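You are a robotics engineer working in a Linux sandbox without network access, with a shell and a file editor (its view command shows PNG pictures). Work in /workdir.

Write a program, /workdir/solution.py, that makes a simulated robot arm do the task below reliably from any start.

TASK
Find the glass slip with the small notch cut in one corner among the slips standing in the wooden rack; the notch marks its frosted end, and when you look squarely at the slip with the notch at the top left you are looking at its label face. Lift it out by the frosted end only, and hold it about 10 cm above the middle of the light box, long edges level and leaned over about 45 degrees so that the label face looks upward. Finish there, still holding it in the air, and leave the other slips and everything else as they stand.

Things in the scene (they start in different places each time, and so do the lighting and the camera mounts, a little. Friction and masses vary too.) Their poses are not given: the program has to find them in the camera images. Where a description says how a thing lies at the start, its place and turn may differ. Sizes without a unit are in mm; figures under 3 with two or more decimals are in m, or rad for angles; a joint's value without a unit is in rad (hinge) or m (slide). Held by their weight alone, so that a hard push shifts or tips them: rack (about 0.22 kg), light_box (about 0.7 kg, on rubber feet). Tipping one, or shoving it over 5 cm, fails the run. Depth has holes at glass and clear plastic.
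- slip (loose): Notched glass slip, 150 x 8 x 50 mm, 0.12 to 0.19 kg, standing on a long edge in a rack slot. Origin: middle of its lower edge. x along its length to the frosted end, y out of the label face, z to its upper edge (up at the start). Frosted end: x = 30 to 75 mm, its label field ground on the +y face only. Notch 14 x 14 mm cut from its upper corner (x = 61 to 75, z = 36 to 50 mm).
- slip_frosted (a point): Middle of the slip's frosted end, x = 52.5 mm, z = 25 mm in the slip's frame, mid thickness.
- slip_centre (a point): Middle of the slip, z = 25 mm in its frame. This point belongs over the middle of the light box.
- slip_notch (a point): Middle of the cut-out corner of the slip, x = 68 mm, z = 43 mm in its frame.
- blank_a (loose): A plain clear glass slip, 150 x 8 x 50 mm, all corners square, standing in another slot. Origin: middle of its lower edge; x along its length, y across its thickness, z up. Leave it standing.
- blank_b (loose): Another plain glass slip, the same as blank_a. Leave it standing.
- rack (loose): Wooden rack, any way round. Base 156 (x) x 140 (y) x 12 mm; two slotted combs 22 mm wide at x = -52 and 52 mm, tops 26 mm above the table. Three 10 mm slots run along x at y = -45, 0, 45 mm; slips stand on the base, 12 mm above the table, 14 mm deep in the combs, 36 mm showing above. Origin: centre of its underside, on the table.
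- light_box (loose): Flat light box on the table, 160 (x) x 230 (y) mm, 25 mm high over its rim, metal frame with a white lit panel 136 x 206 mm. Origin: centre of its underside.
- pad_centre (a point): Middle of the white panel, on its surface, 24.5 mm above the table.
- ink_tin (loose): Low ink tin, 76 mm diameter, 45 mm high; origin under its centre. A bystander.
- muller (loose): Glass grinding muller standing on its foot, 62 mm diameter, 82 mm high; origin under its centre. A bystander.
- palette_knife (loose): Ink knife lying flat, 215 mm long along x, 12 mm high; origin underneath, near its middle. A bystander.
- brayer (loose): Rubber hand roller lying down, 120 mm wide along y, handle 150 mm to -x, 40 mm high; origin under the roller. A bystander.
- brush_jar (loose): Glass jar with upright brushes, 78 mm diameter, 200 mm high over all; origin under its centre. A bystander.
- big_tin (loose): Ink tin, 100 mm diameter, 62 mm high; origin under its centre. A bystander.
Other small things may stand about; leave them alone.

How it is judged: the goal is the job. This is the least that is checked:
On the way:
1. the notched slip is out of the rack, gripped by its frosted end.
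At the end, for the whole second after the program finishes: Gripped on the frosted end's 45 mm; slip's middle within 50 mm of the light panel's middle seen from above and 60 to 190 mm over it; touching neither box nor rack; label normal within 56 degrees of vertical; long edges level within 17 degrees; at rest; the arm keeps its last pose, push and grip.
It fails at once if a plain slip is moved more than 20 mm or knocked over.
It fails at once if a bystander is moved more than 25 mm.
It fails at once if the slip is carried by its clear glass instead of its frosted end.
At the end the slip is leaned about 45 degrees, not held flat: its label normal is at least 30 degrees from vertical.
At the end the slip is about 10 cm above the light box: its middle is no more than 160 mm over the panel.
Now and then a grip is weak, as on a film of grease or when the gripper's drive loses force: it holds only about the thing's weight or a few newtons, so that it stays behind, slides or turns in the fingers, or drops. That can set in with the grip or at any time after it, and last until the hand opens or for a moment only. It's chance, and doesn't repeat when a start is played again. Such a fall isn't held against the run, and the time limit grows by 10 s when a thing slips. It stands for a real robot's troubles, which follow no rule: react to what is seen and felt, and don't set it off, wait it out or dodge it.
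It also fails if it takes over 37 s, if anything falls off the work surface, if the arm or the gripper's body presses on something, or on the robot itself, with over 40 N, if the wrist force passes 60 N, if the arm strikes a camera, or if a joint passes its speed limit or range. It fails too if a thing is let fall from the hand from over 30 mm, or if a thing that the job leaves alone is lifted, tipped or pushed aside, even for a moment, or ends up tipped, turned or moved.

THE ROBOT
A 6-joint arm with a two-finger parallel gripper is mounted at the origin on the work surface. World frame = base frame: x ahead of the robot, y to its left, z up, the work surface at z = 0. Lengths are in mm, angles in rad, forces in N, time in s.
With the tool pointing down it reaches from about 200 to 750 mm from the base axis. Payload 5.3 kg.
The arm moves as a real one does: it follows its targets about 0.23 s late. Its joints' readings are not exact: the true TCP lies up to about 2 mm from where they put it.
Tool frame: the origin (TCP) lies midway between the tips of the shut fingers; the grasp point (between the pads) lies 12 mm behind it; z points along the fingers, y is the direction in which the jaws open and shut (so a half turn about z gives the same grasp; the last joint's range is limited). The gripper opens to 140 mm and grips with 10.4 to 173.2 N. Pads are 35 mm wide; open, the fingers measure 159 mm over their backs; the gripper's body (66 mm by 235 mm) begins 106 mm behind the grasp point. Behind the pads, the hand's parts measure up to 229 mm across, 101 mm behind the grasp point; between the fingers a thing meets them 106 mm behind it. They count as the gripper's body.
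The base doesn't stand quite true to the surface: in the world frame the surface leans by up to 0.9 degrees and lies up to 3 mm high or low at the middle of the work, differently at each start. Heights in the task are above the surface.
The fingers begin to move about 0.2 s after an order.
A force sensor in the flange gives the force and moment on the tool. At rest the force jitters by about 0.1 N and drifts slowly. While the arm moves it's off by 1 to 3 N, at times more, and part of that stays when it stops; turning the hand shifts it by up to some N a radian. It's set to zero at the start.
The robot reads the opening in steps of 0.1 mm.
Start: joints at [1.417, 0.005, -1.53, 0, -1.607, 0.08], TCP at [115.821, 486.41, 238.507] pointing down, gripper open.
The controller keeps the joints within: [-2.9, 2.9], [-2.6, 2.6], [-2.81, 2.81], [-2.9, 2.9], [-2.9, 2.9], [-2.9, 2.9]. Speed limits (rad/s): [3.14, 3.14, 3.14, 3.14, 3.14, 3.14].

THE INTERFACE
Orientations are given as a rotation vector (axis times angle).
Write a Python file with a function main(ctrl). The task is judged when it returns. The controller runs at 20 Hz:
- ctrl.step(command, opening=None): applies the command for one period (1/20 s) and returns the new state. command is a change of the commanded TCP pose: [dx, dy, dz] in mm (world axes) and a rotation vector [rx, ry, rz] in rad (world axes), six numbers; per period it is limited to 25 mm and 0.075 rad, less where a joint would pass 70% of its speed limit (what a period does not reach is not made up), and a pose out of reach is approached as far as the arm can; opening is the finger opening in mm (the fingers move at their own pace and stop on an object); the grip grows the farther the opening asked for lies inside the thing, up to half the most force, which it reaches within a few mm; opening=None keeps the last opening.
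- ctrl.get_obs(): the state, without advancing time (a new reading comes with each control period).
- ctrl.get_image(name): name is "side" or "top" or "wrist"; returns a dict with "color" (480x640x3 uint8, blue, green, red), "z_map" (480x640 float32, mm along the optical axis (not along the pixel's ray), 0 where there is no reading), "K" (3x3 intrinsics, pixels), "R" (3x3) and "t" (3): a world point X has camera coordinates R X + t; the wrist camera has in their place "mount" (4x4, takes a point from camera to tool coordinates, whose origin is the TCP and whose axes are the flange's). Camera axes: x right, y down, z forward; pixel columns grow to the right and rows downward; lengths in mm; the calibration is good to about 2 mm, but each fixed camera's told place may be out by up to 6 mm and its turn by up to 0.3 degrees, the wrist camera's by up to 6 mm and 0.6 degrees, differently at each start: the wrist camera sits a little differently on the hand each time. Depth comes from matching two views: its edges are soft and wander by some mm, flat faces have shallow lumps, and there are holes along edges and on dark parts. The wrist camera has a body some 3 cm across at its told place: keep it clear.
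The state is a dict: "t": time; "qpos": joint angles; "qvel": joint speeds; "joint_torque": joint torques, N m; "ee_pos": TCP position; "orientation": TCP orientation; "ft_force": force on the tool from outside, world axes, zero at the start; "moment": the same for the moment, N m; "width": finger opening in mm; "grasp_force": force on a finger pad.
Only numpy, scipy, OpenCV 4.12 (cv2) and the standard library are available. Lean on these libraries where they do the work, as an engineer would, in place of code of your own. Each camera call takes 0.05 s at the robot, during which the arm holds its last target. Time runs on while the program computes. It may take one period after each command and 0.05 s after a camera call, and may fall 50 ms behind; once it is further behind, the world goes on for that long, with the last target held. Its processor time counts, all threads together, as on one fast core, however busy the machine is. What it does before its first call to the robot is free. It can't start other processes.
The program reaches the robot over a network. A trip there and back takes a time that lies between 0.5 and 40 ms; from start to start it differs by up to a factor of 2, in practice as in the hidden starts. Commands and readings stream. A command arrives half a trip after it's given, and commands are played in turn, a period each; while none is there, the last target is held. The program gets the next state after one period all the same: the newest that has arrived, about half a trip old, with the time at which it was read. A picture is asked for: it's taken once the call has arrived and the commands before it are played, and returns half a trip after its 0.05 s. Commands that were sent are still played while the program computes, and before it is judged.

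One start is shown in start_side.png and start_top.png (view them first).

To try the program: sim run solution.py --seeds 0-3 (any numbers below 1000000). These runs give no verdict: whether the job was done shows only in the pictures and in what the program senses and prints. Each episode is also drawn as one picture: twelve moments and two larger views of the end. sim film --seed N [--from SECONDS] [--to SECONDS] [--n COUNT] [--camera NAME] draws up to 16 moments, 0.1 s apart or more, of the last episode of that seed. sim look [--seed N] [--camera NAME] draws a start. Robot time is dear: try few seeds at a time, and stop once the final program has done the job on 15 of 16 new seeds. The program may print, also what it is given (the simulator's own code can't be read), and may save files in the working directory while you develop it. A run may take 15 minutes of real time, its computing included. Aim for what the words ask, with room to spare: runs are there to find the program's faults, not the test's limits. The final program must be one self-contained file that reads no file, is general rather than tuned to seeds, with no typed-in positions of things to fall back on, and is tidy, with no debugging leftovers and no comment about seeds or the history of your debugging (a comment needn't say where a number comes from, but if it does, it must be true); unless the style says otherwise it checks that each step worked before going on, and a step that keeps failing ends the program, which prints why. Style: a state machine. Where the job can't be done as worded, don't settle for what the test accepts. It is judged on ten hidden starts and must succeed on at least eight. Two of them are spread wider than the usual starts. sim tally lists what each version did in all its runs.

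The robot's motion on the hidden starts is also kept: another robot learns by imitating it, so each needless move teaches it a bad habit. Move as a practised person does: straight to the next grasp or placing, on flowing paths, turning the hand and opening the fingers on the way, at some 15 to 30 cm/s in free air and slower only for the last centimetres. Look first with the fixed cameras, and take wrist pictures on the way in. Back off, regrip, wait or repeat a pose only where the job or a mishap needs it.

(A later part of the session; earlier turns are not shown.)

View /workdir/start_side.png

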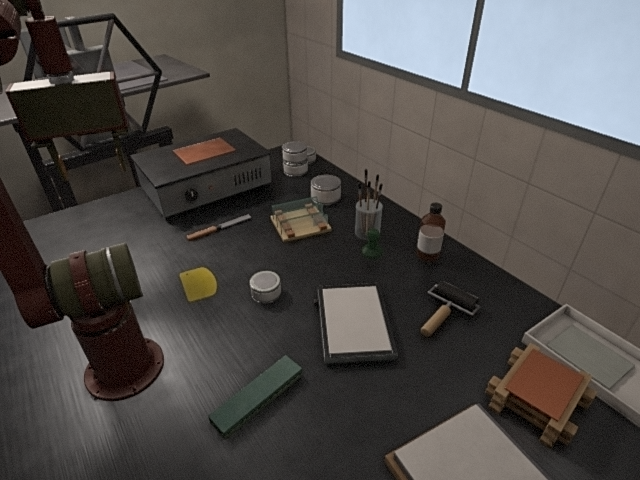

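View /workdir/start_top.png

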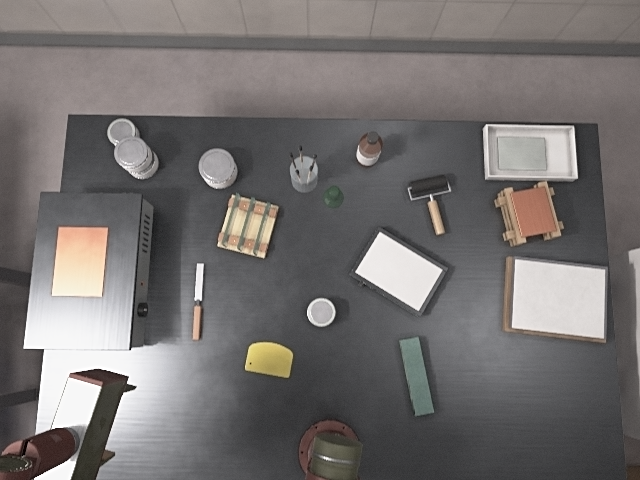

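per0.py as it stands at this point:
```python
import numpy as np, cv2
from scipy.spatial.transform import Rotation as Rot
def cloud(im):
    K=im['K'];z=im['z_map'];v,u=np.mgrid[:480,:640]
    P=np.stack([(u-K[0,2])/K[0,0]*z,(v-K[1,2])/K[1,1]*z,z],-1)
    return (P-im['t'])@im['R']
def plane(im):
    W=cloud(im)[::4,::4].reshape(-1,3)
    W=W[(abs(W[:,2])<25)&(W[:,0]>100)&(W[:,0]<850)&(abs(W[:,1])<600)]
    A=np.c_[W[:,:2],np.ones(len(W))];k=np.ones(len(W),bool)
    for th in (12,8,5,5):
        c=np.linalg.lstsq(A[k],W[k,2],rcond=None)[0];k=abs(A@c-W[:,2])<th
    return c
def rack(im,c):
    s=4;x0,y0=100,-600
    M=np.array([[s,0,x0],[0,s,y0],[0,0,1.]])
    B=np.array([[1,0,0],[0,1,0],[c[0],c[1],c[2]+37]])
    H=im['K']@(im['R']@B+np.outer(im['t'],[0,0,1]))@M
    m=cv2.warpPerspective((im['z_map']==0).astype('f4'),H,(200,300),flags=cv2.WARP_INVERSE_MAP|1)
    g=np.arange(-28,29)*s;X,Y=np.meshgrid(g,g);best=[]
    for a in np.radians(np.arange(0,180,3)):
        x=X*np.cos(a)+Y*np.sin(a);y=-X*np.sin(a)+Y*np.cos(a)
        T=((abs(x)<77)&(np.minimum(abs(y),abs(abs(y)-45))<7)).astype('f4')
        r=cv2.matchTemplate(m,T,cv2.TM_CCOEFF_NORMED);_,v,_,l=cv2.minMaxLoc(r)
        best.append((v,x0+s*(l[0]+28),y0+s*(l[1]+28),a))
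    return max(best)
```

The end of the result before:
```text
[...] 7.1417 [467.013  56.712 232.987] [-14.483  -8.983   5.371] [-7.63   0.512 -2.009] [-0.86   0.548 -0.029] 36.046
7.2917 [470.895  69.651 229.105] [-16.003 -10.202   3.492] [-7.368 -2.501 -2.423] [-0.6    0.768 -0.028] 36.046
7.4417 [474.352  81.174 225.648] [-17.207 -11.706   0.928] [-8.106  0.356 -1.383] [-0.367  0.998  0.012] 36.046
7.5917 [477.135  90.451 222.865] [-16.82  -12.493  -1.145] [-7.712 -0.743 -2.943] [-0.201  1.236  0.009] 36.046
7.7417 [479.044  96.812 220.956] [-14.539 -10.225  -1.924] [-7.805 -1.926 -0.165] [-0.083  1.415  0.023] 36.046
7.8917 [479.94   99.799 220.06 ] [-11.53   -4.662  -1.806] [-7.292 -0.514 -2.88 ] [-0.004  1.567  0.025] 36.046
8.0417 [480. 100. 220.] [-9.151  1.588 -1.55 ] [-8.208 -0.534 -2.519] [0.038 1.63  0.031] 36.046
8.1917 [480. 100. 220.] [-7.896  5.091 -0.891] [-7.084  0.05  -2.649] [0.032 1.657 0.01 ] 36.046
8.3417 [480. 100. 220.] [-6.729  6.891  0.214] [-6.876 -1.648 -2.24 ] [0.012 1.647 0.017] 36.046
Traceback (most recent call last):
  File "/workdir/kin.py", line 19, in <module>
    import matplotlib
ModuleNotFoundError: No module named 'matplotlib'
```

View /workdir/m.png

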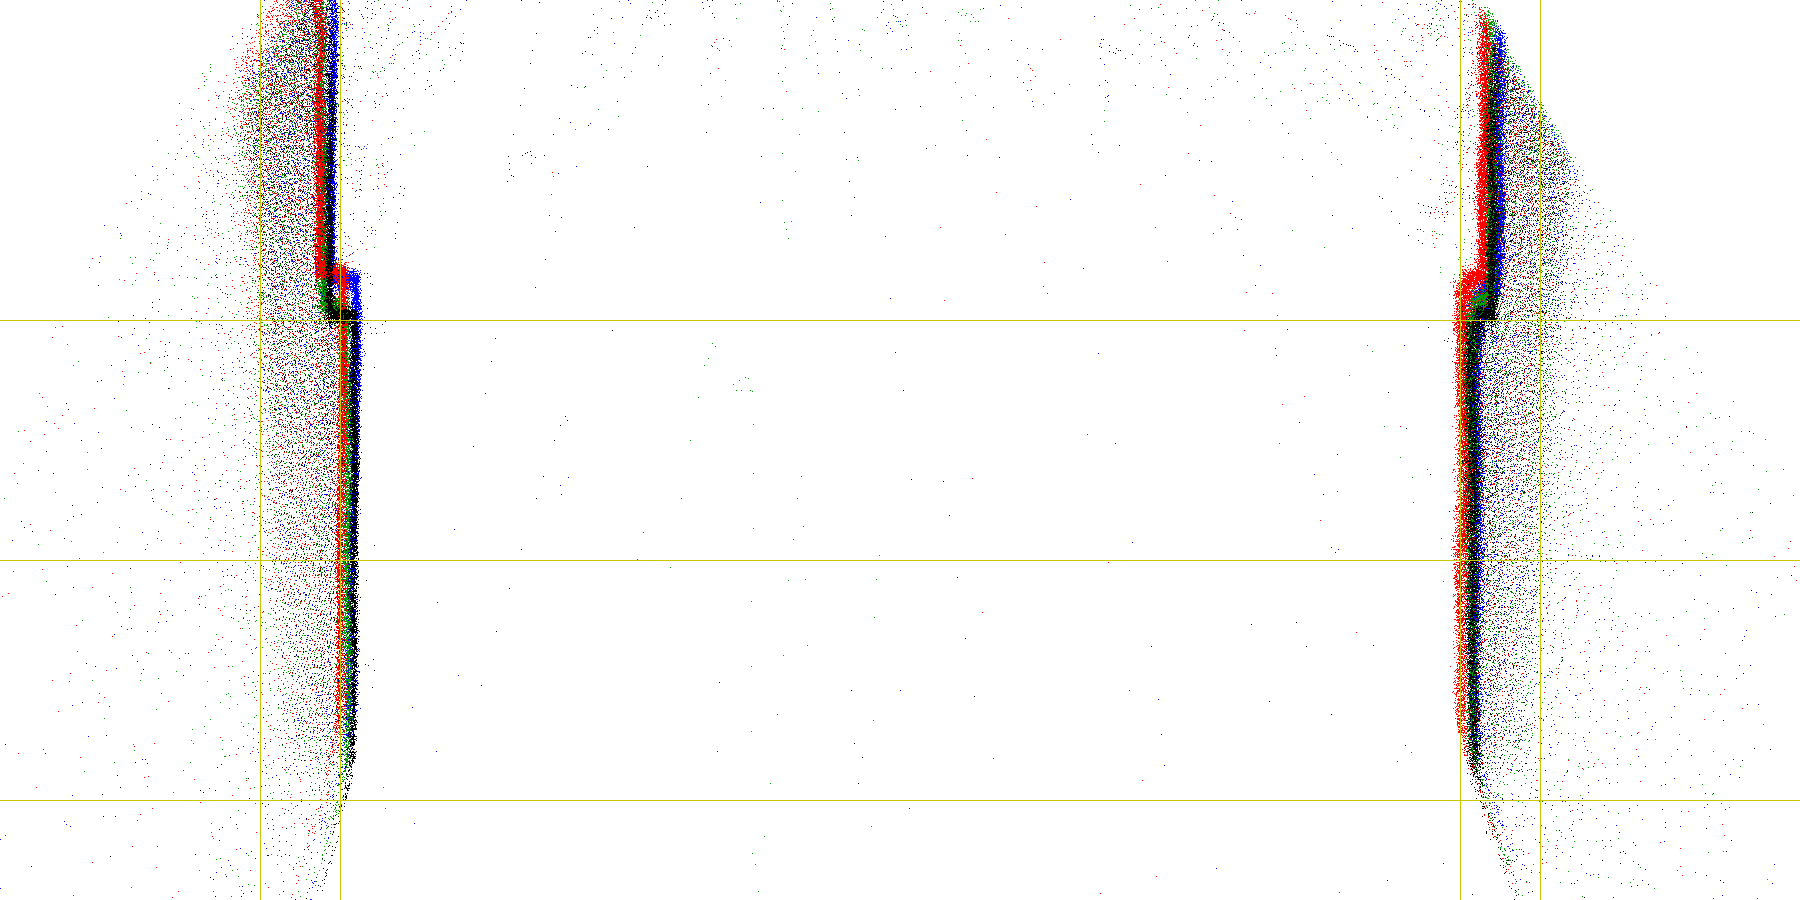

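```bash
cd /workdir; python3 -c "
from per0 import *
import pickle
out=[]
for s in (0,2,3,4):
  img=np.full((1200,480,3),255,'u1')
  w=pickle.load(open(f'd/s{s}.pkl','rb'))['wrist'];M=w['mount'];w['R']=M[:3,:3].T;w['t']=-M[:3,:3].T@M[:3,3]
  print(M[:3].round(3))
  P=cloud(w)[(w['z_map']>0)&(w['z_map']<260)]
  for x in (-17.5,0,17.5,33):cv2.line(img,(int(160+x*6),0),(int(160+x*6),1199),(0,200,200))
  for z in (0,-60,-118):cv2.line(img,(0,1100+z*6),(1799,1100+z*6),(0,200,200))
  u=(P[:,0]*6+160).astype(int);v=(P[:,2]*6+1100).astype(int);k=(u>=0)&(u<480)&(v>=0)&(v<1200);img[v[k],u[k]]=0
  out.append(img)
cv2.imwrite('m.png',np.hstack(out))"
```

View /workdir/m.png

```text
[[ 2.00000e-03 -9.62000e-01 -2.74000e-01  8.94170e+01]
 [ 1.00000e+00  2.00000e-03  0.00000e+00 -7.69600e+00]
 [ 0.00000e+00 -2.74000e-01  9.62000e-01 -2.08439e+02]]
[[ 2.00000e-03 -9.62000e-01 -2.74000e-01  8.94170e+01]
 [ 1.00000e+00  2.00000e-03  0.00000e+00 -7.68700e+00]
 [ 0.00000e+00 -2.74000e-01  9.62000e-01 -2.08443e+02]]
[[ 2.0000e-03 -9.6200e-01 -2.7400e-01  8.9416e+01]
 [ 1.0000e+00  2.0000e-03  0.0000e+00 -7.6930e+00]
 [ 0.0000e+00 -2.7400e-01  9.6200e-01 -2.0844e+02]]
[[ 2.0000e-03 -9.6200e-01 -2.7400e-01  8.9418e+01]
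 [ 1.0000e+00  2.0000e-03  0.0000e+00 -7.6940e+00]
 [ 0.0000e+00 -2.7400e-01  9.6200e-01 -2.0844e+02]]
```

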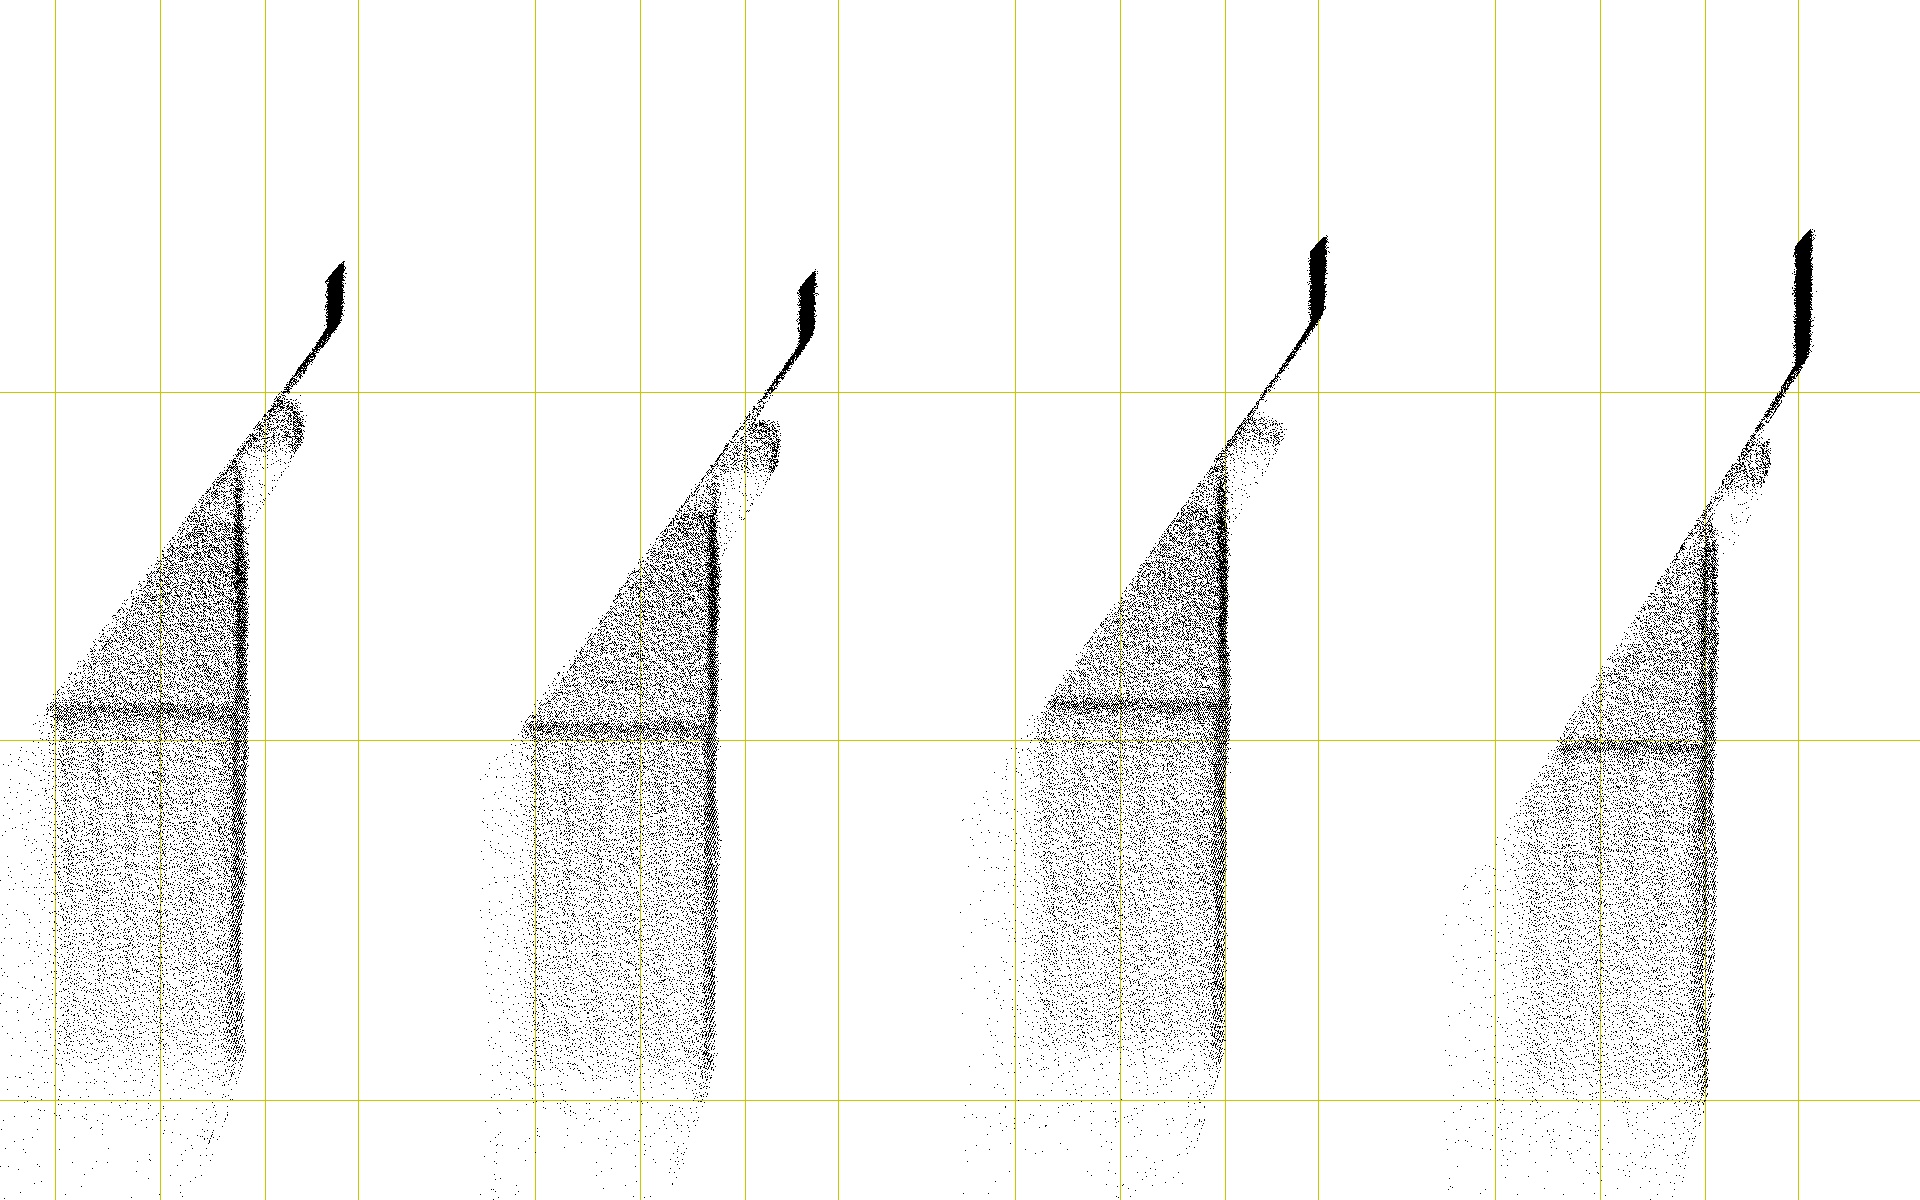

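```bash
cd /workdir; cat > p1.py <<'E'
"""Take the notched glass slip from the rack and hold it, label up, over the light box.

Glass gives no depth, so the holes in a depth map are the slips' silhouettes: all slip
poses, and the notch, come from fitting the slip's shape to those holes.
Lengths are in mm, angles in rad; a pose is a 4x4 matrix.
"""
import itertools

import cv2
import numpy as np
from scipy import ndimage
from scipy.optimize import least_squares
from scipy.spatial.transform import Rotation

cv2.setNumThreads(1)

# The slip, in its own frame.
HALF_LENGTH, HALF_THICKNESS, HEIGHT, NOTCH = 75.0, 4.0, 50.0, 14.0
SLIP_CENTRE = np.array([0.0, 0.0, HEIGHT / 2])
FROSTED_FROM = 30.0

# The rack and the light box.
SLOTS = (-45.0, 0.0, 45.0)
RACK_FLOOR = 12.0
PANEL_SIZE, PANEL_HEIGHT = (136.0, 206.0), 24.5

# The hand, in the tool frame.
PAD_HALF_WIDTH, PAD_LENGTH, BODY_HALF_DEPTH = 17.5, 62.0, 33.0

# The map of the work surface.
CELL, MAP_ORIGIN, MAP_SIZE = 4.0, np.array([0.0, -700.0]), (250, 350)

X, Y, Z = np.eye(3)


class Failure(Exception):
    """A step that cannot be made to work; the message says why."""


# ---------------------------------------------------------------- geometry

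def pose(position=(0, 0, 0), rotvec=(0, 0, 0)):
    result = np.eye(4)
    result[:3, :3] = cv2.Rodrigues(np.array(rotvec, float))[0]
    result[:3, 3] = position
    return result


def inverse(frame):
    return np.linalg.inv(frame)


def apply(frame, points):
    return np.asarray(points) @ frame[:3, :3].T + frame[:3, 3]


def turn_between(start, end):
    """Rotation vector, in world axes, that takes one pose's orientation to another's."""
    return Rotation.from_matrix(end[..., :3, :3] @ start[..., :3, :3].swapaxes(-1, -2)).as_rotvec()


def lattice(*axes):
    return np.array(list(itertools.product(*axes)), float)


class Shape:
    """A slip: the boxes that fill it, and points along its edges."""

    def __init__(self, notched):
        a, b, h = HALF_LENGTH, HALF_THICKNESS, HEIGHT
        if notched:
            self.boxes = np.array([[(-a, -b, 0), (a - NOTCH, b, h)], [(-a, -b, 0), (a, b, h - NOTCH)]])
            corners = [(-a, 0), (a, 0), (a, h - NOTCH), (a - NOTCH, h - NOTCH), (a - NOTCH, h), (-a, h)]
        else:
            self.boxes = np.array([[(-a, -b, 0), (a, b, h)]])
            corners = [(-a, 0), (a, 0), (a, h), (-a, h)]
        edges = []
        for (x0, z0), (x1, z1) in zip(corners, corners[1:] + corners[:1]):
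            count = int(np.hypot(x1 - x0, z1 - z0) / 5) + 3
            edges += [np.linspace((x0, y, z0), (x1, y, z1), count)[1:-1] for y in (-b, b)]
            edges.append(np.linspace((x0, -b, z0), (x0, b, z0), 6)[1:-1])
        self.edges = np.vstack(edges)

    def covers(self, frame, eye, points, margin):
        """Which lines of sight, from the eye through the points, cross the slip grown by a margin."""
        to_slip = inverse(frame)
        eye = apply(to_slip, eye)
        rays = apply(to_slip, points) - eye
        spans = [ray_span(eye, rays, low - margin, high + margin) for low, high in self.boxes]
        return np.any([enter < leave for enter, leave in spans], axis=0)


def ray_span(eye, rays, low, high):
    """Where rays enter and leave a box; they miss it if they leave before they enter."""
    rays = np.where(rays == 0, 1e-9, rays)
    a, b = (low - eye) / rays, (high - eye) / rays
    return np.minimum(a, b).max(axis=1), np.maximum(a, b).min(axis=1)


PLAIN, NOTCHED = Shape(False), Shape(True)


# ---------------------------------------------------------------- seeing

class View:
    """A picture and the pose of the camera that took it."""

    def __init__(self, image, camera):
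        self.K, self.depth, self.camera = image["K"], image["z_map"], camera
        self.grey = cv2.cvtColor(image["color"], cv2.COLOR_BGR2GRAY)
        self.eye = camera[:3, 3]
        self.projection = self.K @ inverse(camera)[:3]
        holes = (self.depth == 0).astype(np.uint8)
        block = np.ones((2, 2), np.uint8)
        solid = cv2.dilate(cv2.erode(holes, block), block, anchor=(0, 0))
        self.holes = holes & cv2.dilate(solid, np.ones((3, 3), np.uint8))
        outside = cv2.distanceTransform(1 - self.holes, cv2.DIST_L2, 5)
        inside = cv2.distanceTransform(self.holes, cv2.DIST_L2, 5)
        self.hole_distance = outside - inside + self.holes - np.float32(0.5)
        self.nearest = cv2.erode(np.where(holes, np.float32(1e5), self.depth), np.ones((9, 9), np.uint8))

    def project(self, points):
        """Pixels and depths of world points."""
        p = apply(self.projection, points)
        return p[..., :2] / p[..., 2:], p[..., 2]

    def unproject(self, u, v, depth):
        K = self.K
        return apply(self.camera, np.stack([(u - K[0, 2]) / K[0, 0] * depth, (v - K[1, 2]) / K[1, 1] * depth, depth], -1))

    def cloud(self, stride=1):
        v, u = np.array(np.nonzero(self.depth[::stride, ::stride])) * stride
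        return self.unproject(u, v, self.depth[v, u])

    def sees(self, points, slack=30.0):
        """Which points are in the picture with nothing in front of them."""
        pixels, depth = self.project(points)
        return (depth > slack) & (sample(self.nearest, pixels, order=0, mode="constant") > depth - slack)


def sample(image, pixels, order=1, mode="nearest"):
    return ndimage.map_coordinates(image, [pixels[..., 1], pixels[..., 0]], order=order, mode=mode)


def calibrate_mount(image, width):
    """The wrist camera's true mount, from where it sees the open hand's own faces."""
    points = View(image, image["mount"]).cloud()
    points = points[points[:, 2] < -12]
    body = points[points[:, 2] < -135][::40]
    fingers = points[points[:, 2] > -90]
    x = fingers[:, 0] + BODY_HALF_DEPTH - np.median(body[:, 0])
    inner = fingers[abs(x) < PAD_HALF_WIDTH - 6]
    pads = inner[inner[:, 2] > 10 - PAD_LENGTH][::4]
    side = np.sign(pads[:, 1])
    behind_pad = abs(fingers[:, 1] - np.median(pads[:, 1] - side * width / 2)) - width / 2
    fronts = fingers[(behind_pad > 4) & (behind_pad < 7) & (abs(x - PAD_HALF_WIDTH) < 4)][::4]

    def misfit(p):
        fix = pose((p[0], p[1], 0), p[2:] / 200)
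        return np.r_[apply(fix, body)[:, 0] - BODY_HALF_DEPTH, apply(fix, fronts)[:, 0] - PAD_HALF_WIDTH,
                     apply(fix, pads)[:, 1] - side * width / 2, p[2:]]

    p = least_squares(misfit, np.zeros(5), loss="soft_l1").x
    inner = apply(pose((p[0], p[1], 0), p[2:] / 200), inner)
    # The pads stand proud of the fingers; the step at their upper end fixes the height.
    inner = inner[np.argsort(inner[:, 2])]
    step = inner[np.argmax(np.cumsum(np.sign(abs(inner[:, 1]) - width / 2 - 1.3))), 2]
    return pose((p[0], p[1], -PAD_LENGTH - step), p[2:] / 200) @ image["mount"]


class Table:
    """The work surface as the top camera sees it."""

    def __init__(self, top):
        points = top.cloud(4)
        points = points[(abs(points[:, 2]) < 25) & (np.hypot(points[:, 0], points[:, 1]) < 900)]
        terms = np.c_[points[:, :2], np.ones(len(points))]
        keep = np.ones(len(points), bool)
        for tolerance in (12, 8, 5, 5):
            self.plane = np.linalg.lstsq(terms[keep], points[keep, 2], rcond=None)[0]
            keep = abs(terms @ self.plane - points[:, 2]) < tolerance

    def frame(self, x, y, height=0.0, yaw=0.0):
        a, b, c = self.plane
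        return pose((x, y, a * x + b * y + c + height), (b, -a, 0)) @ pose(rotvec=yaw * Z)

    def height(self, points):
        return points[..., 2] - points[..., :2] @ self.plane[:2] - self.plane[2]

    def layer(self, height):
        """The map's cells as world points at a height over the surface."""
        xy = np.dstack(np.meshgrid(*map(np.arange, MAP_SIZE))) * CELL + MAP_ORIGIN
        return np.dstack([xy, xy @ self.plane[:2] + self.plane[2] + height])


def match_pattern(layer, pattern, radius, step):
    """Best (score, x, y, yaw) of a pattern(x, y), alike after a half turn, on a map layer."""
    cells = int(radius / CELL)
    x, y = np.meshgrid(*[np.arange(-cells, cells + 1) * CELL] * 2)
    layer = layer.astype(np.float32)
    matches = []
    for yaw in np.arange(0, np.pi, step):
        c, s = np.cos(yaw), np.sin(yaw)
        template = pattern(c * x + s * y, c * y - s * x).astype(np.float32)
        _, score, _, cell = cv2.minMaxLoc(cv2.matchTemplate(layer, template, cv2.TM_CCOEFF_NORMED))
        matches.append((score, *(MAP_ORIGIN + CELL * np.add(cell, cells)), yaw))
    return max(matches)


def find_rack(top, table):
    """Pose of the middle of the rack's floor, from its three stripes of glass."""
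    glass = sample(top.holes.astype(np.float32), top.project(table.layer(RACK_FLOOR + HEIGHT / 2))[0])
    score, x, y, yaw = match_pattern(
        glass, lambda x, y: (abs(x) < HALF_LENGTH + 2) & (abs(y[..., None] - SLOTS).min(-1) < 7), 104, np.pi / 48)
    if score < 0.45:
        raise Failure("no rack of slips in the top picture")
    return table.frame(x, y, RACK_FLOOR, yaw)


def find_panel(top, table):
    """Middle of the light box's panel: a bright rectangle of the right size and height."""
    pixels, depth = top.project(table.layer(PANEL_HEIGHT))
    level = abs(sample(cv2.medianBlur(top.depth, 5), pixels, order=0) - depth) < 9
    score, x, y, _ = match_pattern(
        level * sample(top.grey, pixels),
        lambda x, y: (abs(x) < PANEL_SIZE[0] / 2) & (abs(y) < PANEL_SIZE[1] / 2), 144, np.pi / 24)
    if score < 0.65:
        raise Failure("no light box in the top picture")
    return table.frame(x, y, PANEL_HEIGHT)[:3, 3]


def fit_outlines(views, shapes, place, spread, scales=(3.0, 0.7)):
    """Fit slips' silhouettes to the holes in some views.

    place(p) gives the slips' poses for parameters p, which are expected within spread of zero.
    Returns p and the share of the outline in sight that lies on the edge of a hole.
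    """
    spread = np.asarray(spread, float)
    p = np.zeros(len(spread))
    for scale in scales:
        frames = place(p)
        outlines = []
        for view in views:
            outline = []
            for shape, frame in zip(shapes, frames):
                points = apply(frame, shape.edges)
                keep = view.sees(points)
                for other, other_frame in zip(shapes, frames):
                    keep &= ~other.covers(other_frame, view.eye, points, -0.02)
                outline.append(shape.edges[keep])
            outlines.append(outline)
        if sum(len(points) for outline in outlines for points in outline) < 20:
            return p, 0.0

        def misfit(p):
            frames = place(p)
            gaps = [sample(view.hole_distance, view.project(np.vstack(list(map(apply, frames, outline))))[0])
                    for view, outline in zip(views, outlines)]
            gaps = np.concatenate(gaps)
            return np.r_[gaps / (1 + (gaps / scale) ** 2) ** 0.35, 0.5 * p / spread]

        fit = least_squares(misfit, p, x_scale=spread, max_nfev=8, ftol=5e-3)
        p = fit.x
    return p, np.mean(abs(fit.fun[:-len(p)]) < 0.8)


def fit_rack(view, rack, notch=None):
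    """Refine the rack's pose in a view. Returns it, the three slips' poses and the fit's quality.

    notch is (slot, end), end being +1 or -1 along the rack's x axis, or None if not yet known.
    """
    def place_rack(p):
        return rack @ pose(p[:3], p[3] * Z)

    def place(p):
        base = place_rack(p)
        return [base @ pose((dx, y + dy, 0), (0, 0, yaw + np.pi * (notch == (slot, -1))))
                for slot, (y, (dx, dy, yaw)) in enumerate(zip(SLOTS, p[4:].reshape(3, 3)))]

    shapes = [NOTCHED if notch and notch[0] == slot else PLAIN for slot in range(3)]
    p, quality = fit_outlines([view], shapes, place, [10, 10, 4, 0.05] + [4, 0.4, 0.003] * 3)
    return place_rack(p), place(p), quality


NOTCH_PLACES = list(itertools.product(range(3), (1, -1)))


def notch_misfit(view, slips):
    """For each of NOTCH_PLACES, how many pixels of the view contradict the notch being there."""
    shifts = np.arange(-8, 8.1, 0.4)[:, None]
    misfit = []
    for slot, slip in enumerate(slips):
        patch = np.zeros_like(view.holes)
        for end in (1, -1):
            block = lattice((end * (HALF_LENGTH - NOTCH - 8), end * (HALF_LENGTH + 8)), (-4, 4), (0, HEIGHT))
            cv2.fillConvexPoly(patch, cv2.convexHull(view.project(apply(slip, block))[0].round().astype(np.int32)), 1)
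        v, u = np.unravel_index(np.flatnonzero(patch.view(bool)), patch.shape)
        points = view.unproject(u, v, np.ones(len(u)))
        eye = apply(inverse(slip), view.eye)
        rays = apply(inverse(slip), points) - eye
        keep = view.nearest[v, u] > (HEIGHT - eye[2]) / rays[:, 2] - 40
        for other in slips[:slot] + slips[slot + 1:]:
            keep &= ~PLAIN.covers(other, view.eye, points, 1.0)
        rays, glass = rays[keep], view.holes[v, u][keep] > 0

        def stretch(z0, z1):
            """From where to where along the slip each ray runs inside a band of its height."""
            span = np.array(ray_span(eye[1:], rays[:, 1:], (-HALF_THICKNESS, z0), (HALF_THICKNESS, z1)))
            x = eye[0] + span * rays[:, 0]
            return np.where(span[0] < span[1], x.min(0), np.inf) - shifts, x.max(0) - shifts

        low, high = stretch(0, HEIGHT - NOTCH)
        lower = (low < HALF_LENGTH) & (high > -HALF_LENGTH)
        low, high = stretch(HEIGHT - NOTCH, HEIGHT)
        plain, *notched = [((lower | (low < HALF_LENGTH - front) & (high > back - HALF_LENGTH)) != glass).sum(1).min()
                           for front, back in ((0, 0), (NOTCH, 0), (0, NOTCH))]
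        misfit += [count - plain for count in notched]
    return np.array(misfit, float)

E
cat > t1.py <<'E'
from p1 import *
import pickle,time
np.set_printoptions(precision=2,suppress=True,linewidth=170)
def fv(im):
    T=np.eye(4);T[:3,:3]=im['R'];T[:3,3]=im['t'];return View(im,inverse(T))
for s in range(8):
    D=pickle.load(open(f'd/s{s}.pkl','rb'));t=time.process_time()
    M=calibrate_mount(D['wrist'],D['obs']['width']);F=M@inverse(D['wrist']['mount']);t1=time.process_time()
    top=fv(D['top']);tb=Table(top);rack=find_rack(top,tb);pan=find_panel(top,tb);t2=time.process_time()
    print(s,'mount',F[:3,3],np.degrees(turn_between(np.eye(4),F)),'panel',pan,round(t1-t,3),round(t2-t1,3))
    w=View(D['wrist'],M);c=cv2.resize(D['wrist']['color'],None,fx=4,fy=4,interpolation=2);c=cv2.convertScaleAbs(c,alpha=1.5)
    for p in w.project(lattice((-17.5,17.5),(-70.15,70.15),(0,-62)))[0]:cv2.circle(c,tuple((p*4+1.5).round().astype(int)),2,(0,0,255),-1)
    cv2.imwrite(f'd/c{s}.png',np.hstack([c[1000:1500,360:760],c[1000:1500,1880:2340]]))
    for n in('top','side'):
        v=fv(D[n]);t=time.process_time();r,sl,q=fit_rack(v,rack);t1=time.process_time();m=notch_misfit(v,sl)
        if n=='top':rack=r
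        print('  ',n,r[:3,3],round(q,2),m,round(t1-t,3),round(time.process_time()-t1,3))
    if s in(1,2):
        for im in pickle.load(open(f'd/probe_{(592,404)[s-1]}.pkl','rb'))[1]:
            o=im['after'];t=time.process_time();v=View(im,pose(o['ee_pos'],o['orientation'])@M);t0=time.process_time()
            r,sl,q=fit_rack(v,rack);t1=time.process_time();m=notch_misfit(v,sl);t2=time.process_time()
            P=apply(inverse(r),v.cloud(2));k=(abs(P[:,0])<30)&(abs(P[:,1])<60)&(abs(P[:,2])<15)
            print('   w',r[:3,3],round(q,2),m,np.array([t0-t,t1-t0,t2-t1])*1000,o['ee_pos']-im['before']['ee_pos'],np.median(P[k,2]).round(1) if k.any() else 0,np.ravel([(inverse(r)@x)[:2,3] for x in sl]))
I=[cv2.imread(f'd/c{s}.png') for s in range(8)]
cv2.imwrite('m.png',np.vstack([np.hstack(I[i:i+2]) for i in (0,2,4)]))
E
OPENBLAS_NUM_THREADS=1 python3 t1.py
```

View /workdir/m.png

```text
0 mount [ 4.38 -1.44  1.94] [-0.61  0.31  0.31] panel [532.   172.    27.92] 0.046 0.099
   top [572.   -72.    12.94] 0.0 [-6. -5. -7. -6. -5. -5.] 0.01 0.002
   side [572.   -72.    12.94] 0.0 [-10.  -5.  -9.  -6. -10.  -6.] 0.009 0.002
1 mount [3.96 4.04 0.59] [-0.34  0.43  0.31] panel [464.   152.    25.26] 0.036 0.099
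   top [588.   -80.    10.08] 0.0 [-3. -6. -3. -5. -2. -6.] 0.008 0.001
   side [588.48 -80.03  10.46] 0.05 [-21. -25. -19.   0. -10.  -3.] 0.009 0.002
   w [588.   -80.    10.08] 0.0 [  -9.    0.  -58. -194. -100. -194.] [3.99 9.27 5.22] [ 16.56 -22.24  -1.01] -10.9 [  0. -45.  -0.   0.   0.  45.]
   w [588.   -80.    10.08] 0.0 [ -95.  -46. -100.  -56.   -1. -102.] [ 3.84 10.15  5.76] [ 14.22 -17.97  -0.88] -10.9 [ -0. -45.   0.   0.  -0.  45.]
   w [587.85 -80.07  10.08] 0.0 [-130.  -37. -121.  -23.  -16.  -66.] [ 3.77 10.41  4.9 ] [ 5.75 -7.84 -0.52] -10.7 [  0. -45.   0.   0.   0.  45.]
   w [587.43 -80.5   10.26] 0.02 [-171.  -67.  -15.  -10.    0.  -42.] [ 3.42 10.49  4.86] [-1.63 -4.68 -6.01] -14.6 [ -0.   -45.    -0.01   0.    -0.    45.  ]
   w [588.   -80.    10.29] 0.0 [   0. -150.  -62.  -62.    0.  -31.] [ 3.58 11.37  5.78] [-2.95 -4.75 -4.68] -14.3 [  0.   -45.     0.     0.08   0.    45.  ]
   w [579.68 -67.94   4.32] 0.02 [   0. -102.    0. -181.    0.  -22.] [ 3.55 25.59  6.42] [-1.47 -3.73 -5.75] -9.3 [  0.   -45.     0.    -0.03 -12.28  45.  ]
   w [587.89 -79.99  10.08] 0.0 [   0.    0.    0. -204.    0.  -65.] [3.62 8.71 5.86] [-0.04 -0.02 -0.19] -10.2 [  0.   -45.     0.     0.     0.01  45.  ]
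2 mount [ 5.61 -1.37 -0.65] [ 0.3   0.2  -0.08] panel [568.    68.    26.16] 0.025 0.096
   top [ 824.19 -444.08    9.89] 0.0 [ -3.  -9.  -6. -10.  -6. -11.] 0.011 0.002
   side [ 824.61 -442.39    9.95] 0.1 [-21. -25. -16.  -3. -21. -28.] 0.009 0.002
   w [ 824.19 -444.08    9.89] 0.0 [0. 0. 0. 0. 0. 0.] [4.67 1.09 0.81] [  5.54 -24.18  -2.13] 0 [  0. -45.   0.  -0.   0.  45.]
   w [ 824.19 -444.08    9.89] 0.0 [0. 0. 0. 0. 0. 0.] [3.5  0.97 0.86] [  4.41 -17.1   -0.8 ] 0 [  0. -45.   0.  -0.   0.  45.]
   w [ 824.19 -444.08    9.89] 0.0 [0. 0. 0. 0. 0. 0.] [3.54 1.07 0.82] [ 2.52 -9.84 -0.56] 0 [  0. -45.   0.  -0.   0.  45.]
   w [ 824.19 -444.08    9.89] 0.0 [0. 0. 0. 0. 0. 0.] [3.67 1.04 0.85] [ 4.5  -2.9  -4.86] 0 [  0. -45.   0.  -0.   0.  45.]
   w [ 824.19 -444.08    9.89] 0.0 [0. 0. 0. 0. 0. 0.] [3.66 0.96 0.84] [ 4.52 -1.91 -4.91] 0 [  0. -45.   0.  -0.   0.  45.]
   w [ 824.19 -444.08    9.89] 0.0 [0. 0. 0. 0. 0. 0.] [3.72 0.96 0.82] [ 3.68 -0.76 -5.41] 0 [  0. -45.   0.  -0.   0.  45.]
   w [ 824.19 -444.08    9.89] 0.0 [0. 0. 0. 0. 0. 0.] [3.64 0.98 0.95] [ 0.06 -0.02 -0.08] 0 [  0. -45.   0.  -0.   0.  45.]
3 mount [0.7  0.06 3.69] [-0.47  0.31  0.19] panel [556.   124.    29.97] 0.022 0.099
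   top [ 696.   -320.     19.01] 0.0 [ -9. -11.  -8. -11.  -7. -11.] 0.009 0.002
   side [ 695.89 -320.04   19.01] 0.0 [-24. -27. -23.  -8. -21. -12.] 0.011 0.002
4 mount [-0.16 -0.37 -2.87] [0.11 0.34 0.49] panel [524.  232.   24.6] 0.024 0.101
   top [452.    36.    13.36] 0.0 [-4. -5. -4. -2.  0.  0.] 0.008 0.001
   side [452.    36.    13.36] 0.0 [-21. -21. -21.   0. -18.   0.] 0.008 0.002
5 mount [-3.28 -1.68 -1.27] [ 0.06  0.18 -0.13] panel [540.   332.    27.45] 0.019 0.1
   top [528.    92.    11.73] 0.0 [-4.  0. -6.  0. -5. -3.] 0.018 0.002
   side [528.    92.    11.73] 0.0 [-18.   0. -18.   0. -17. -17.] 0.013 0.002
6 mount [ 1.37 -1.89  4.51] [-0.04  0.35  0.33] panel [460.   276.    29.71] 0.02 0.098
   top [ 816.13 -396.07   14.98] 0.0 [-12. -13.  -9. -11. -10. -11.] 0.02 0.002
   side [ 816.18 -397.03   15.35] 0.23 [-20. -17.   9. -13. -17. -13.] 0.021 0.002
7 mount [1.82 1.28 1.44] [0.02 0.58 0.6 ] panel [576.   268.    25.05] 0.019 0.101
   top [604.04 139.87  11.43] 0.0 [-6. -7. -5. -6. -3. -6.] 0.018 0.002
   side [603.89 139.74  11.23] 0.03 [-20. -17. -20.   0.  -8.   0.] 0.01 0.002
```

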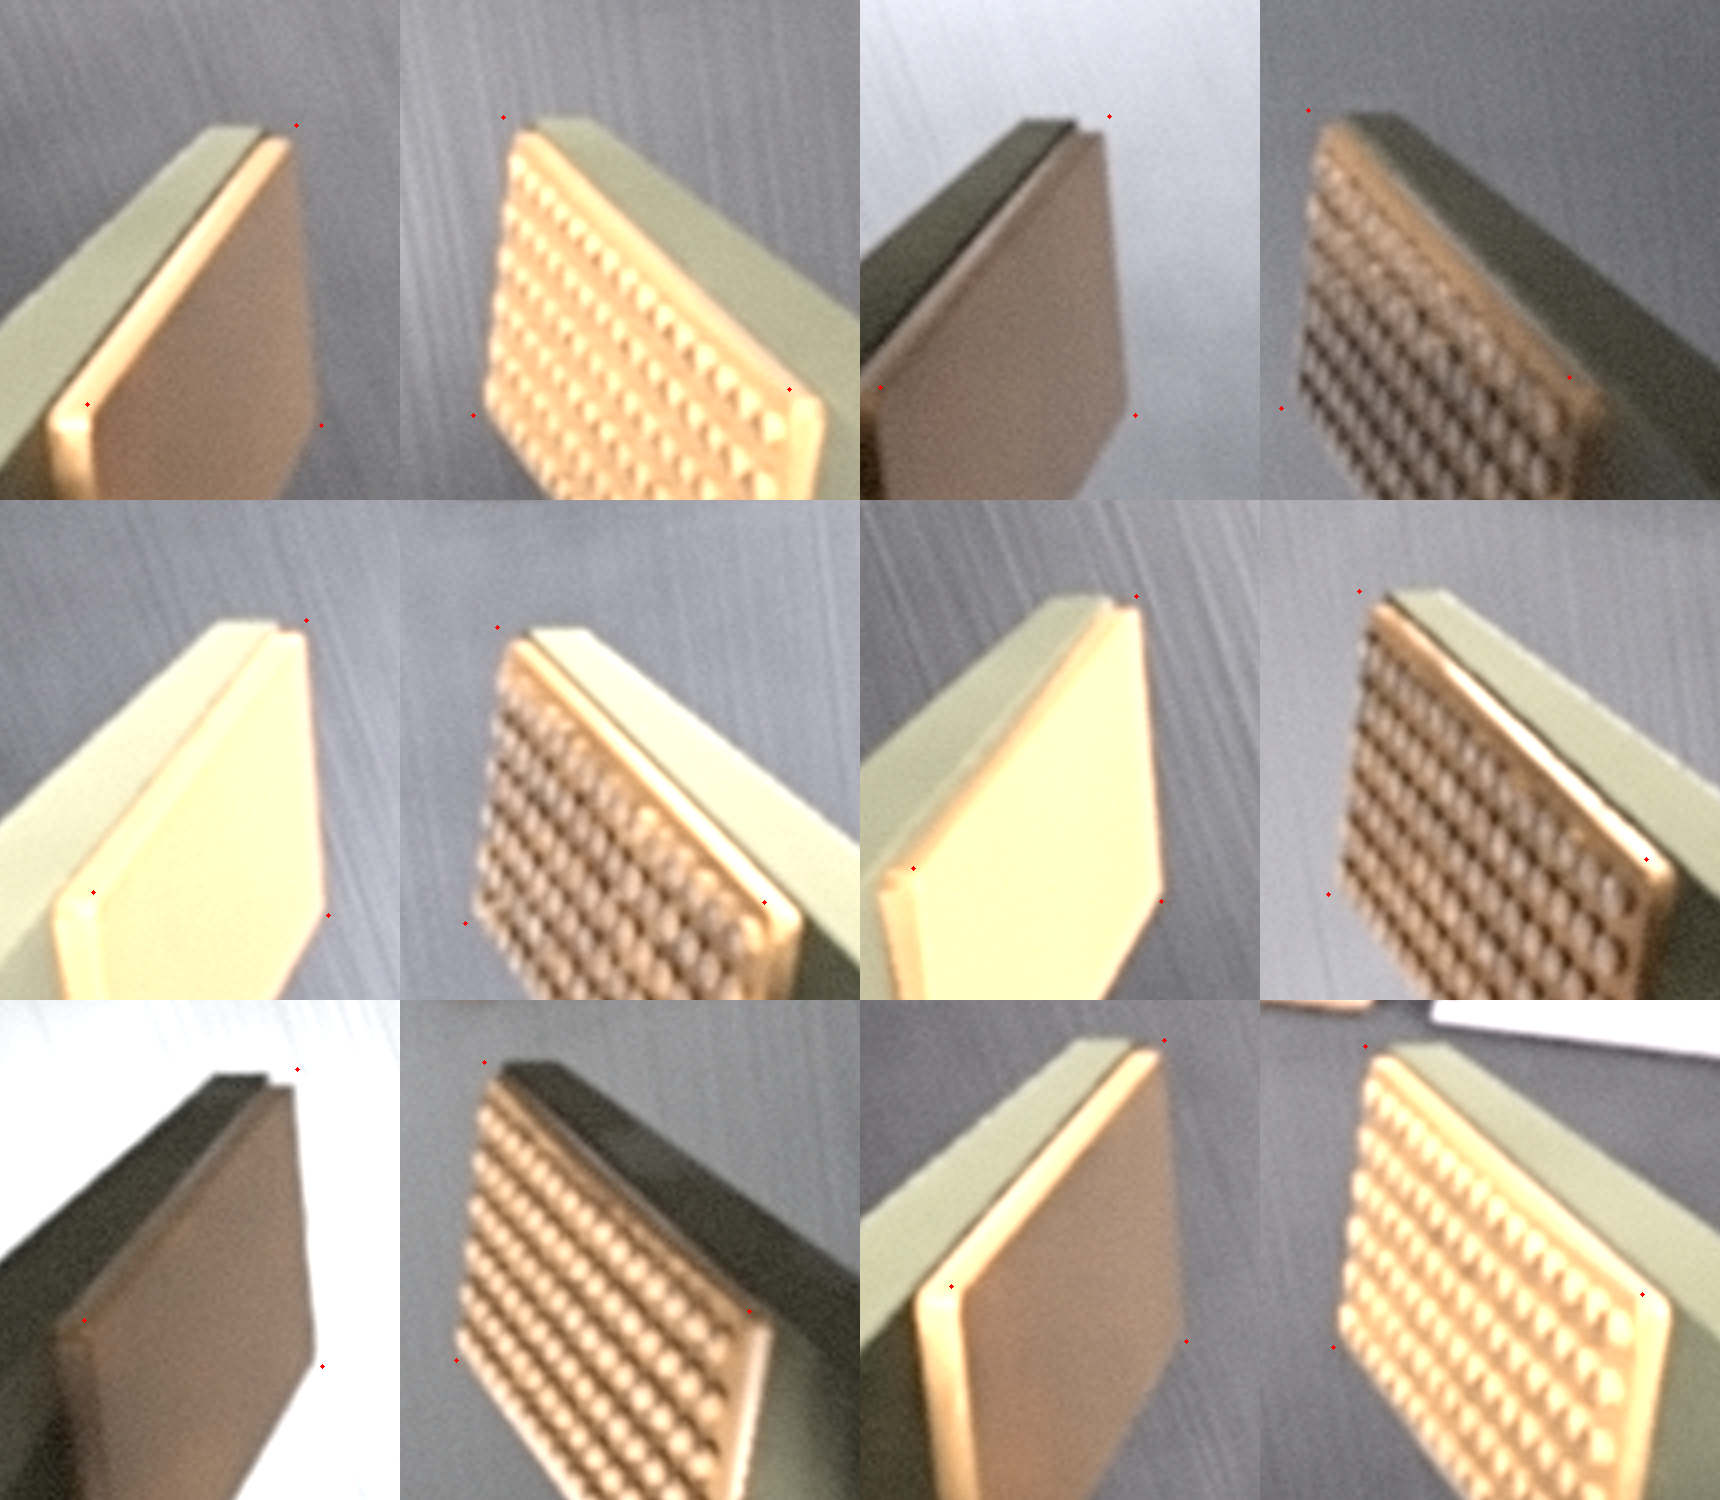

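```bash
cd /workdir; python3 - <<'E'
s=open('p1.py').read()
s=s.replace("""    matches = []
""","""    mean, square = (cv2.blur(a, x.shape)[cells:-cells, cells:-cells] for a in (layer, layer ** 2))
    contrast = np.sqrt(np.maximum(square - mean ** 2, 0.03))
    matches = []
""").replace("""        _, score, _, cell = cv2.minMaxLoc(cv2.matchTemplate(layer, template, cv2.TM_CCOEFF_NORMED))
""","""        template /= template.std() * template.size
        _, score, _, cell = cv2.minMaxLoc(cv2.matchTemplate(layer, template, cv2.TM_CCOEFF) / contrast)
""").replace("level * sample(top.grey, pixels),","level * sample(top.grey, pixels) / 255,").replace("17.5, 62.0","17.5, 63.0")
s=s.replace("order=order, mode=mode)","float, order, mode)")
open('p1.py','w').write(s)
E
OPENBLAS_NUM_THREADS=1 python3 t1.py
```

```text
0 mount [ 4.39 -1.42  0.82] [-0.61  0.32  0.3 ] panel [532.   172.    27.92] 0.039 0.092
   top [ 621.4  -285.99   11.5 ] 1.0 [11.  7.  7.  7. -7.  7.] 0.015 0.002
   side [ 618.87 -286.08    5.39] 0.97 [ 12.   6.  11.  -2. -15.   3.] 0.02 0.002
1 mount [ 3.93  4.01 -0.44] [-0.27  0.42  0.31] panel [464.   152.    25.26] 0.031 0.088
   top [ 588.55 -270.05    8.69] 1.0 [ 1.  7. -3.  5.  3.  9.] 0.018 0.001
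   side [ 594.73 -282.87    7.28] 0.94 [ 23.  26. -12.  27.  16.  24.] 0.019 0.002
   w [ 588.55 -270.05    8.69] 0.0 [0. 0. 0. 0. 0. 0.] [4.53 1.   1.76] [ 16.56 -22.24  -1.01] -8.8 [ -0. -45.  -0.  -0.   0.  45.]
   w [ 602.7  -281.87  -23.9 ] 0.25 [-131.  -13. -158. -128. -152.    0.] [ 3.6  23.11  7.38] [ 14.22 -17.97  -0.88] 0 [  3.26 -43.95  -3.17   0.52  -2.98  43.44]
   w [ 596.33 -271.98  -18.15] 0.34 [ -64.  -89. -135. -136.  -64.  -32.] [ 3.47 20.96  6.52] [ 5.75 -7.84 -0.52] 0 [  3.96 -44.3   -1.01  -1.19  -4.29  45.5 ]
   w [ 580.24 -266.31  -11.39] 0.12 [ -36.   60.  -40.  105. -152.  126.] [ 3.57 27.85  5.91] [-1.63 -4.68 -6.01] 8.4 [ 12.64 -44.13   9.6    0.02 -20.82  44.11]
   w [ 587.56 -281.3     9.85] 0.89 [119.  33.   0. 143. 235. 222.] [ 3.43 19.43  6.44] [-2.95 -4.75 -4.68] -0.8 [ -6.41 -45.16   9.79   0.09  -3.78  45.09]
   w [ 593.1  -268.91   -9.62] 0.34 [   0.  -76. -149.  -54.    0. -144.] [ 3.49 20.94  5.91] [-1.47 -3.73 -5.75] 11.6 [  2.31 -45.71  -6.11   1.89   3.12  43.81]
   w [ 591.81 -278.15    7.72] 0.88 [  0. 150.   1.  67.  53. 230.] [ 3.41 19.73  6.63] [-0.04 -0.02 -0.19] 5.4 [  6.67 -46.09  -6.05  -0.04  -1.52  46.14]
2 mount [ 5.6  -1.39 -1.75] [ 0.37  0.2  -0.09] panel [568.    68.    26.16] 0.02 0.082
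   top [ 406.04 -267.08    7.86] 1.0 [ 1.  7.  1. -2.  1.  5.] 0.021 0.002
   side [ 406.74 -262.12    7.26] 0.97 [ 21.  16.  17. -15.  17.  10.] 0.018 0.002
   w [ 407.33 -283.33    6.68] 0.98 [30.  0.  0.  0.  1.  0.] [ 3.68 18.61  3.5 ] [  5.54 -24.18  -2.13] 0 [ -2.07 -45.06  -2.34   0.15   1.89  44.9 ]
   w [ 405.42 -278.01    6.83] 0.88 [176.   0. 134.   0.  95.   0.] [ 3.43 23.65  5.54] [  4.41 -17.1   -0.8 ] 1.4 [ -1.22 -45.02  -2.36  -0.04   1.84  45.05]
   w [ 402.75 -272.07    8.65] 0.88 [ 177.  195.  118. -155.   70.    0.] [ 3.51 23.02  5.99] [ 2.52 -9.84 -0.56] 0.4 [ -1.02 -44.96  -1.89  -0.06   2.03  45.03]
   w [ 403.88 -266.59    5.89] 0.92 [ 178.  187.  117. -125.   62.   34.] [ 3.53 12.84  5.5 ] [ 4.5  -2.9  -4.86] -0.4 [ -0.67 -44.9   -1.76  -0.09   2.44  44.99]
   w [ 403.79 -266.43    5.37] 0.96 [184. 221.  94.   0.   0. 108.] [ 3.21 16.1   6.57] [ 4.52 -1.91 -4.91] 0.4 [ -0.67 -45.01  -1.61  -0.02   2.31  45.03]
   w [ 403.09 -265.92    1.44] 0.96 [174.   0.  54. -49.  93.   0.] [ 3.94 21.43  6.64] [ 3.68 -0.76 -5.41] 4.0 [ -0.78 -45.65  -1.66  -0.01   2.52  45.67]
   w [ 399.98 -265.58    4.93] 0.98 [163.   0.  29. -81. 138.  35.] [ 3.22 22.41  6.79] [ 0.06 -0.02 -0.08] 5.0 [ -0.84 -45.81  -1.79  -0.2    2.67  46.02]
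3 mount [0.69 0.05 2.67] [-0.45  0.31  0.19] panel [556.   124.    29.97] 0.023 0.086
   top [ 481.11 -214.94   13.18] 1.0 [ 5.  6. -6.  5.  4.  6.] 0.016 0.004
   side [ 484.27 -210.24    4.15] 0.97 [ 17.   7. -13.  10.  18.  13.] 0.023 0.002
4 mount [-0.2  -0.37 -3.87] [0.11 0.32 0.48] panel [524.  232.   24.6] 0.034 0.087
   top [ 497.38 -181.78    9.16] 1.0 [0. 2. 0. 1. 1. 3.] 0.017 0.001
   side [ 503.   -180.12   12.47] 0.92 [25. 27.  4. -9.  6. 10.] 0.014 0.002
5 mount [-3.29 -1.68 -2.25] [ 0.08  0.17 -0.12] panel [540.   332.    27.45] 0.023 0.084
   top [ 584.73 -243.97    2.27] 1.0 [ 4.  6.  3.  6.  3. -3.] 0.017 0.001
   side [ 588.9  -242.06    7.8 ] 1.0 [25. 25. 23.  3. 25. -6.] 0.014 0.002
6 mount [ 1.36 -1.87  3.53] [-0.06  0.35  0.31] panel [460.   276.    29.71] 0.021 0.083
   top [ 436.87 -231.98   17.27] 1.0 [ 4.  5. -3.  5.  2.  3.] 0.019 0.002
   side [ 442.56 -224.97   14.25] 0.98 [17. 11. -8. 10. 19.  8.] 0.023 0.002
7 mount [1.87 1.29 0.58] [-0.02  0.6   0.6 ] panel [576.   268.    25.05] 0.02 0.085
   top [525.01 -80.     9.46] 1.0 [ 5.  6.  3. -5.  2.  4.] 0.015 0.001
   side [523.4  -73.89  12.31] 0.97 [ 15.  13.  12. -13.  17.  12.] 0.02 0.002
```

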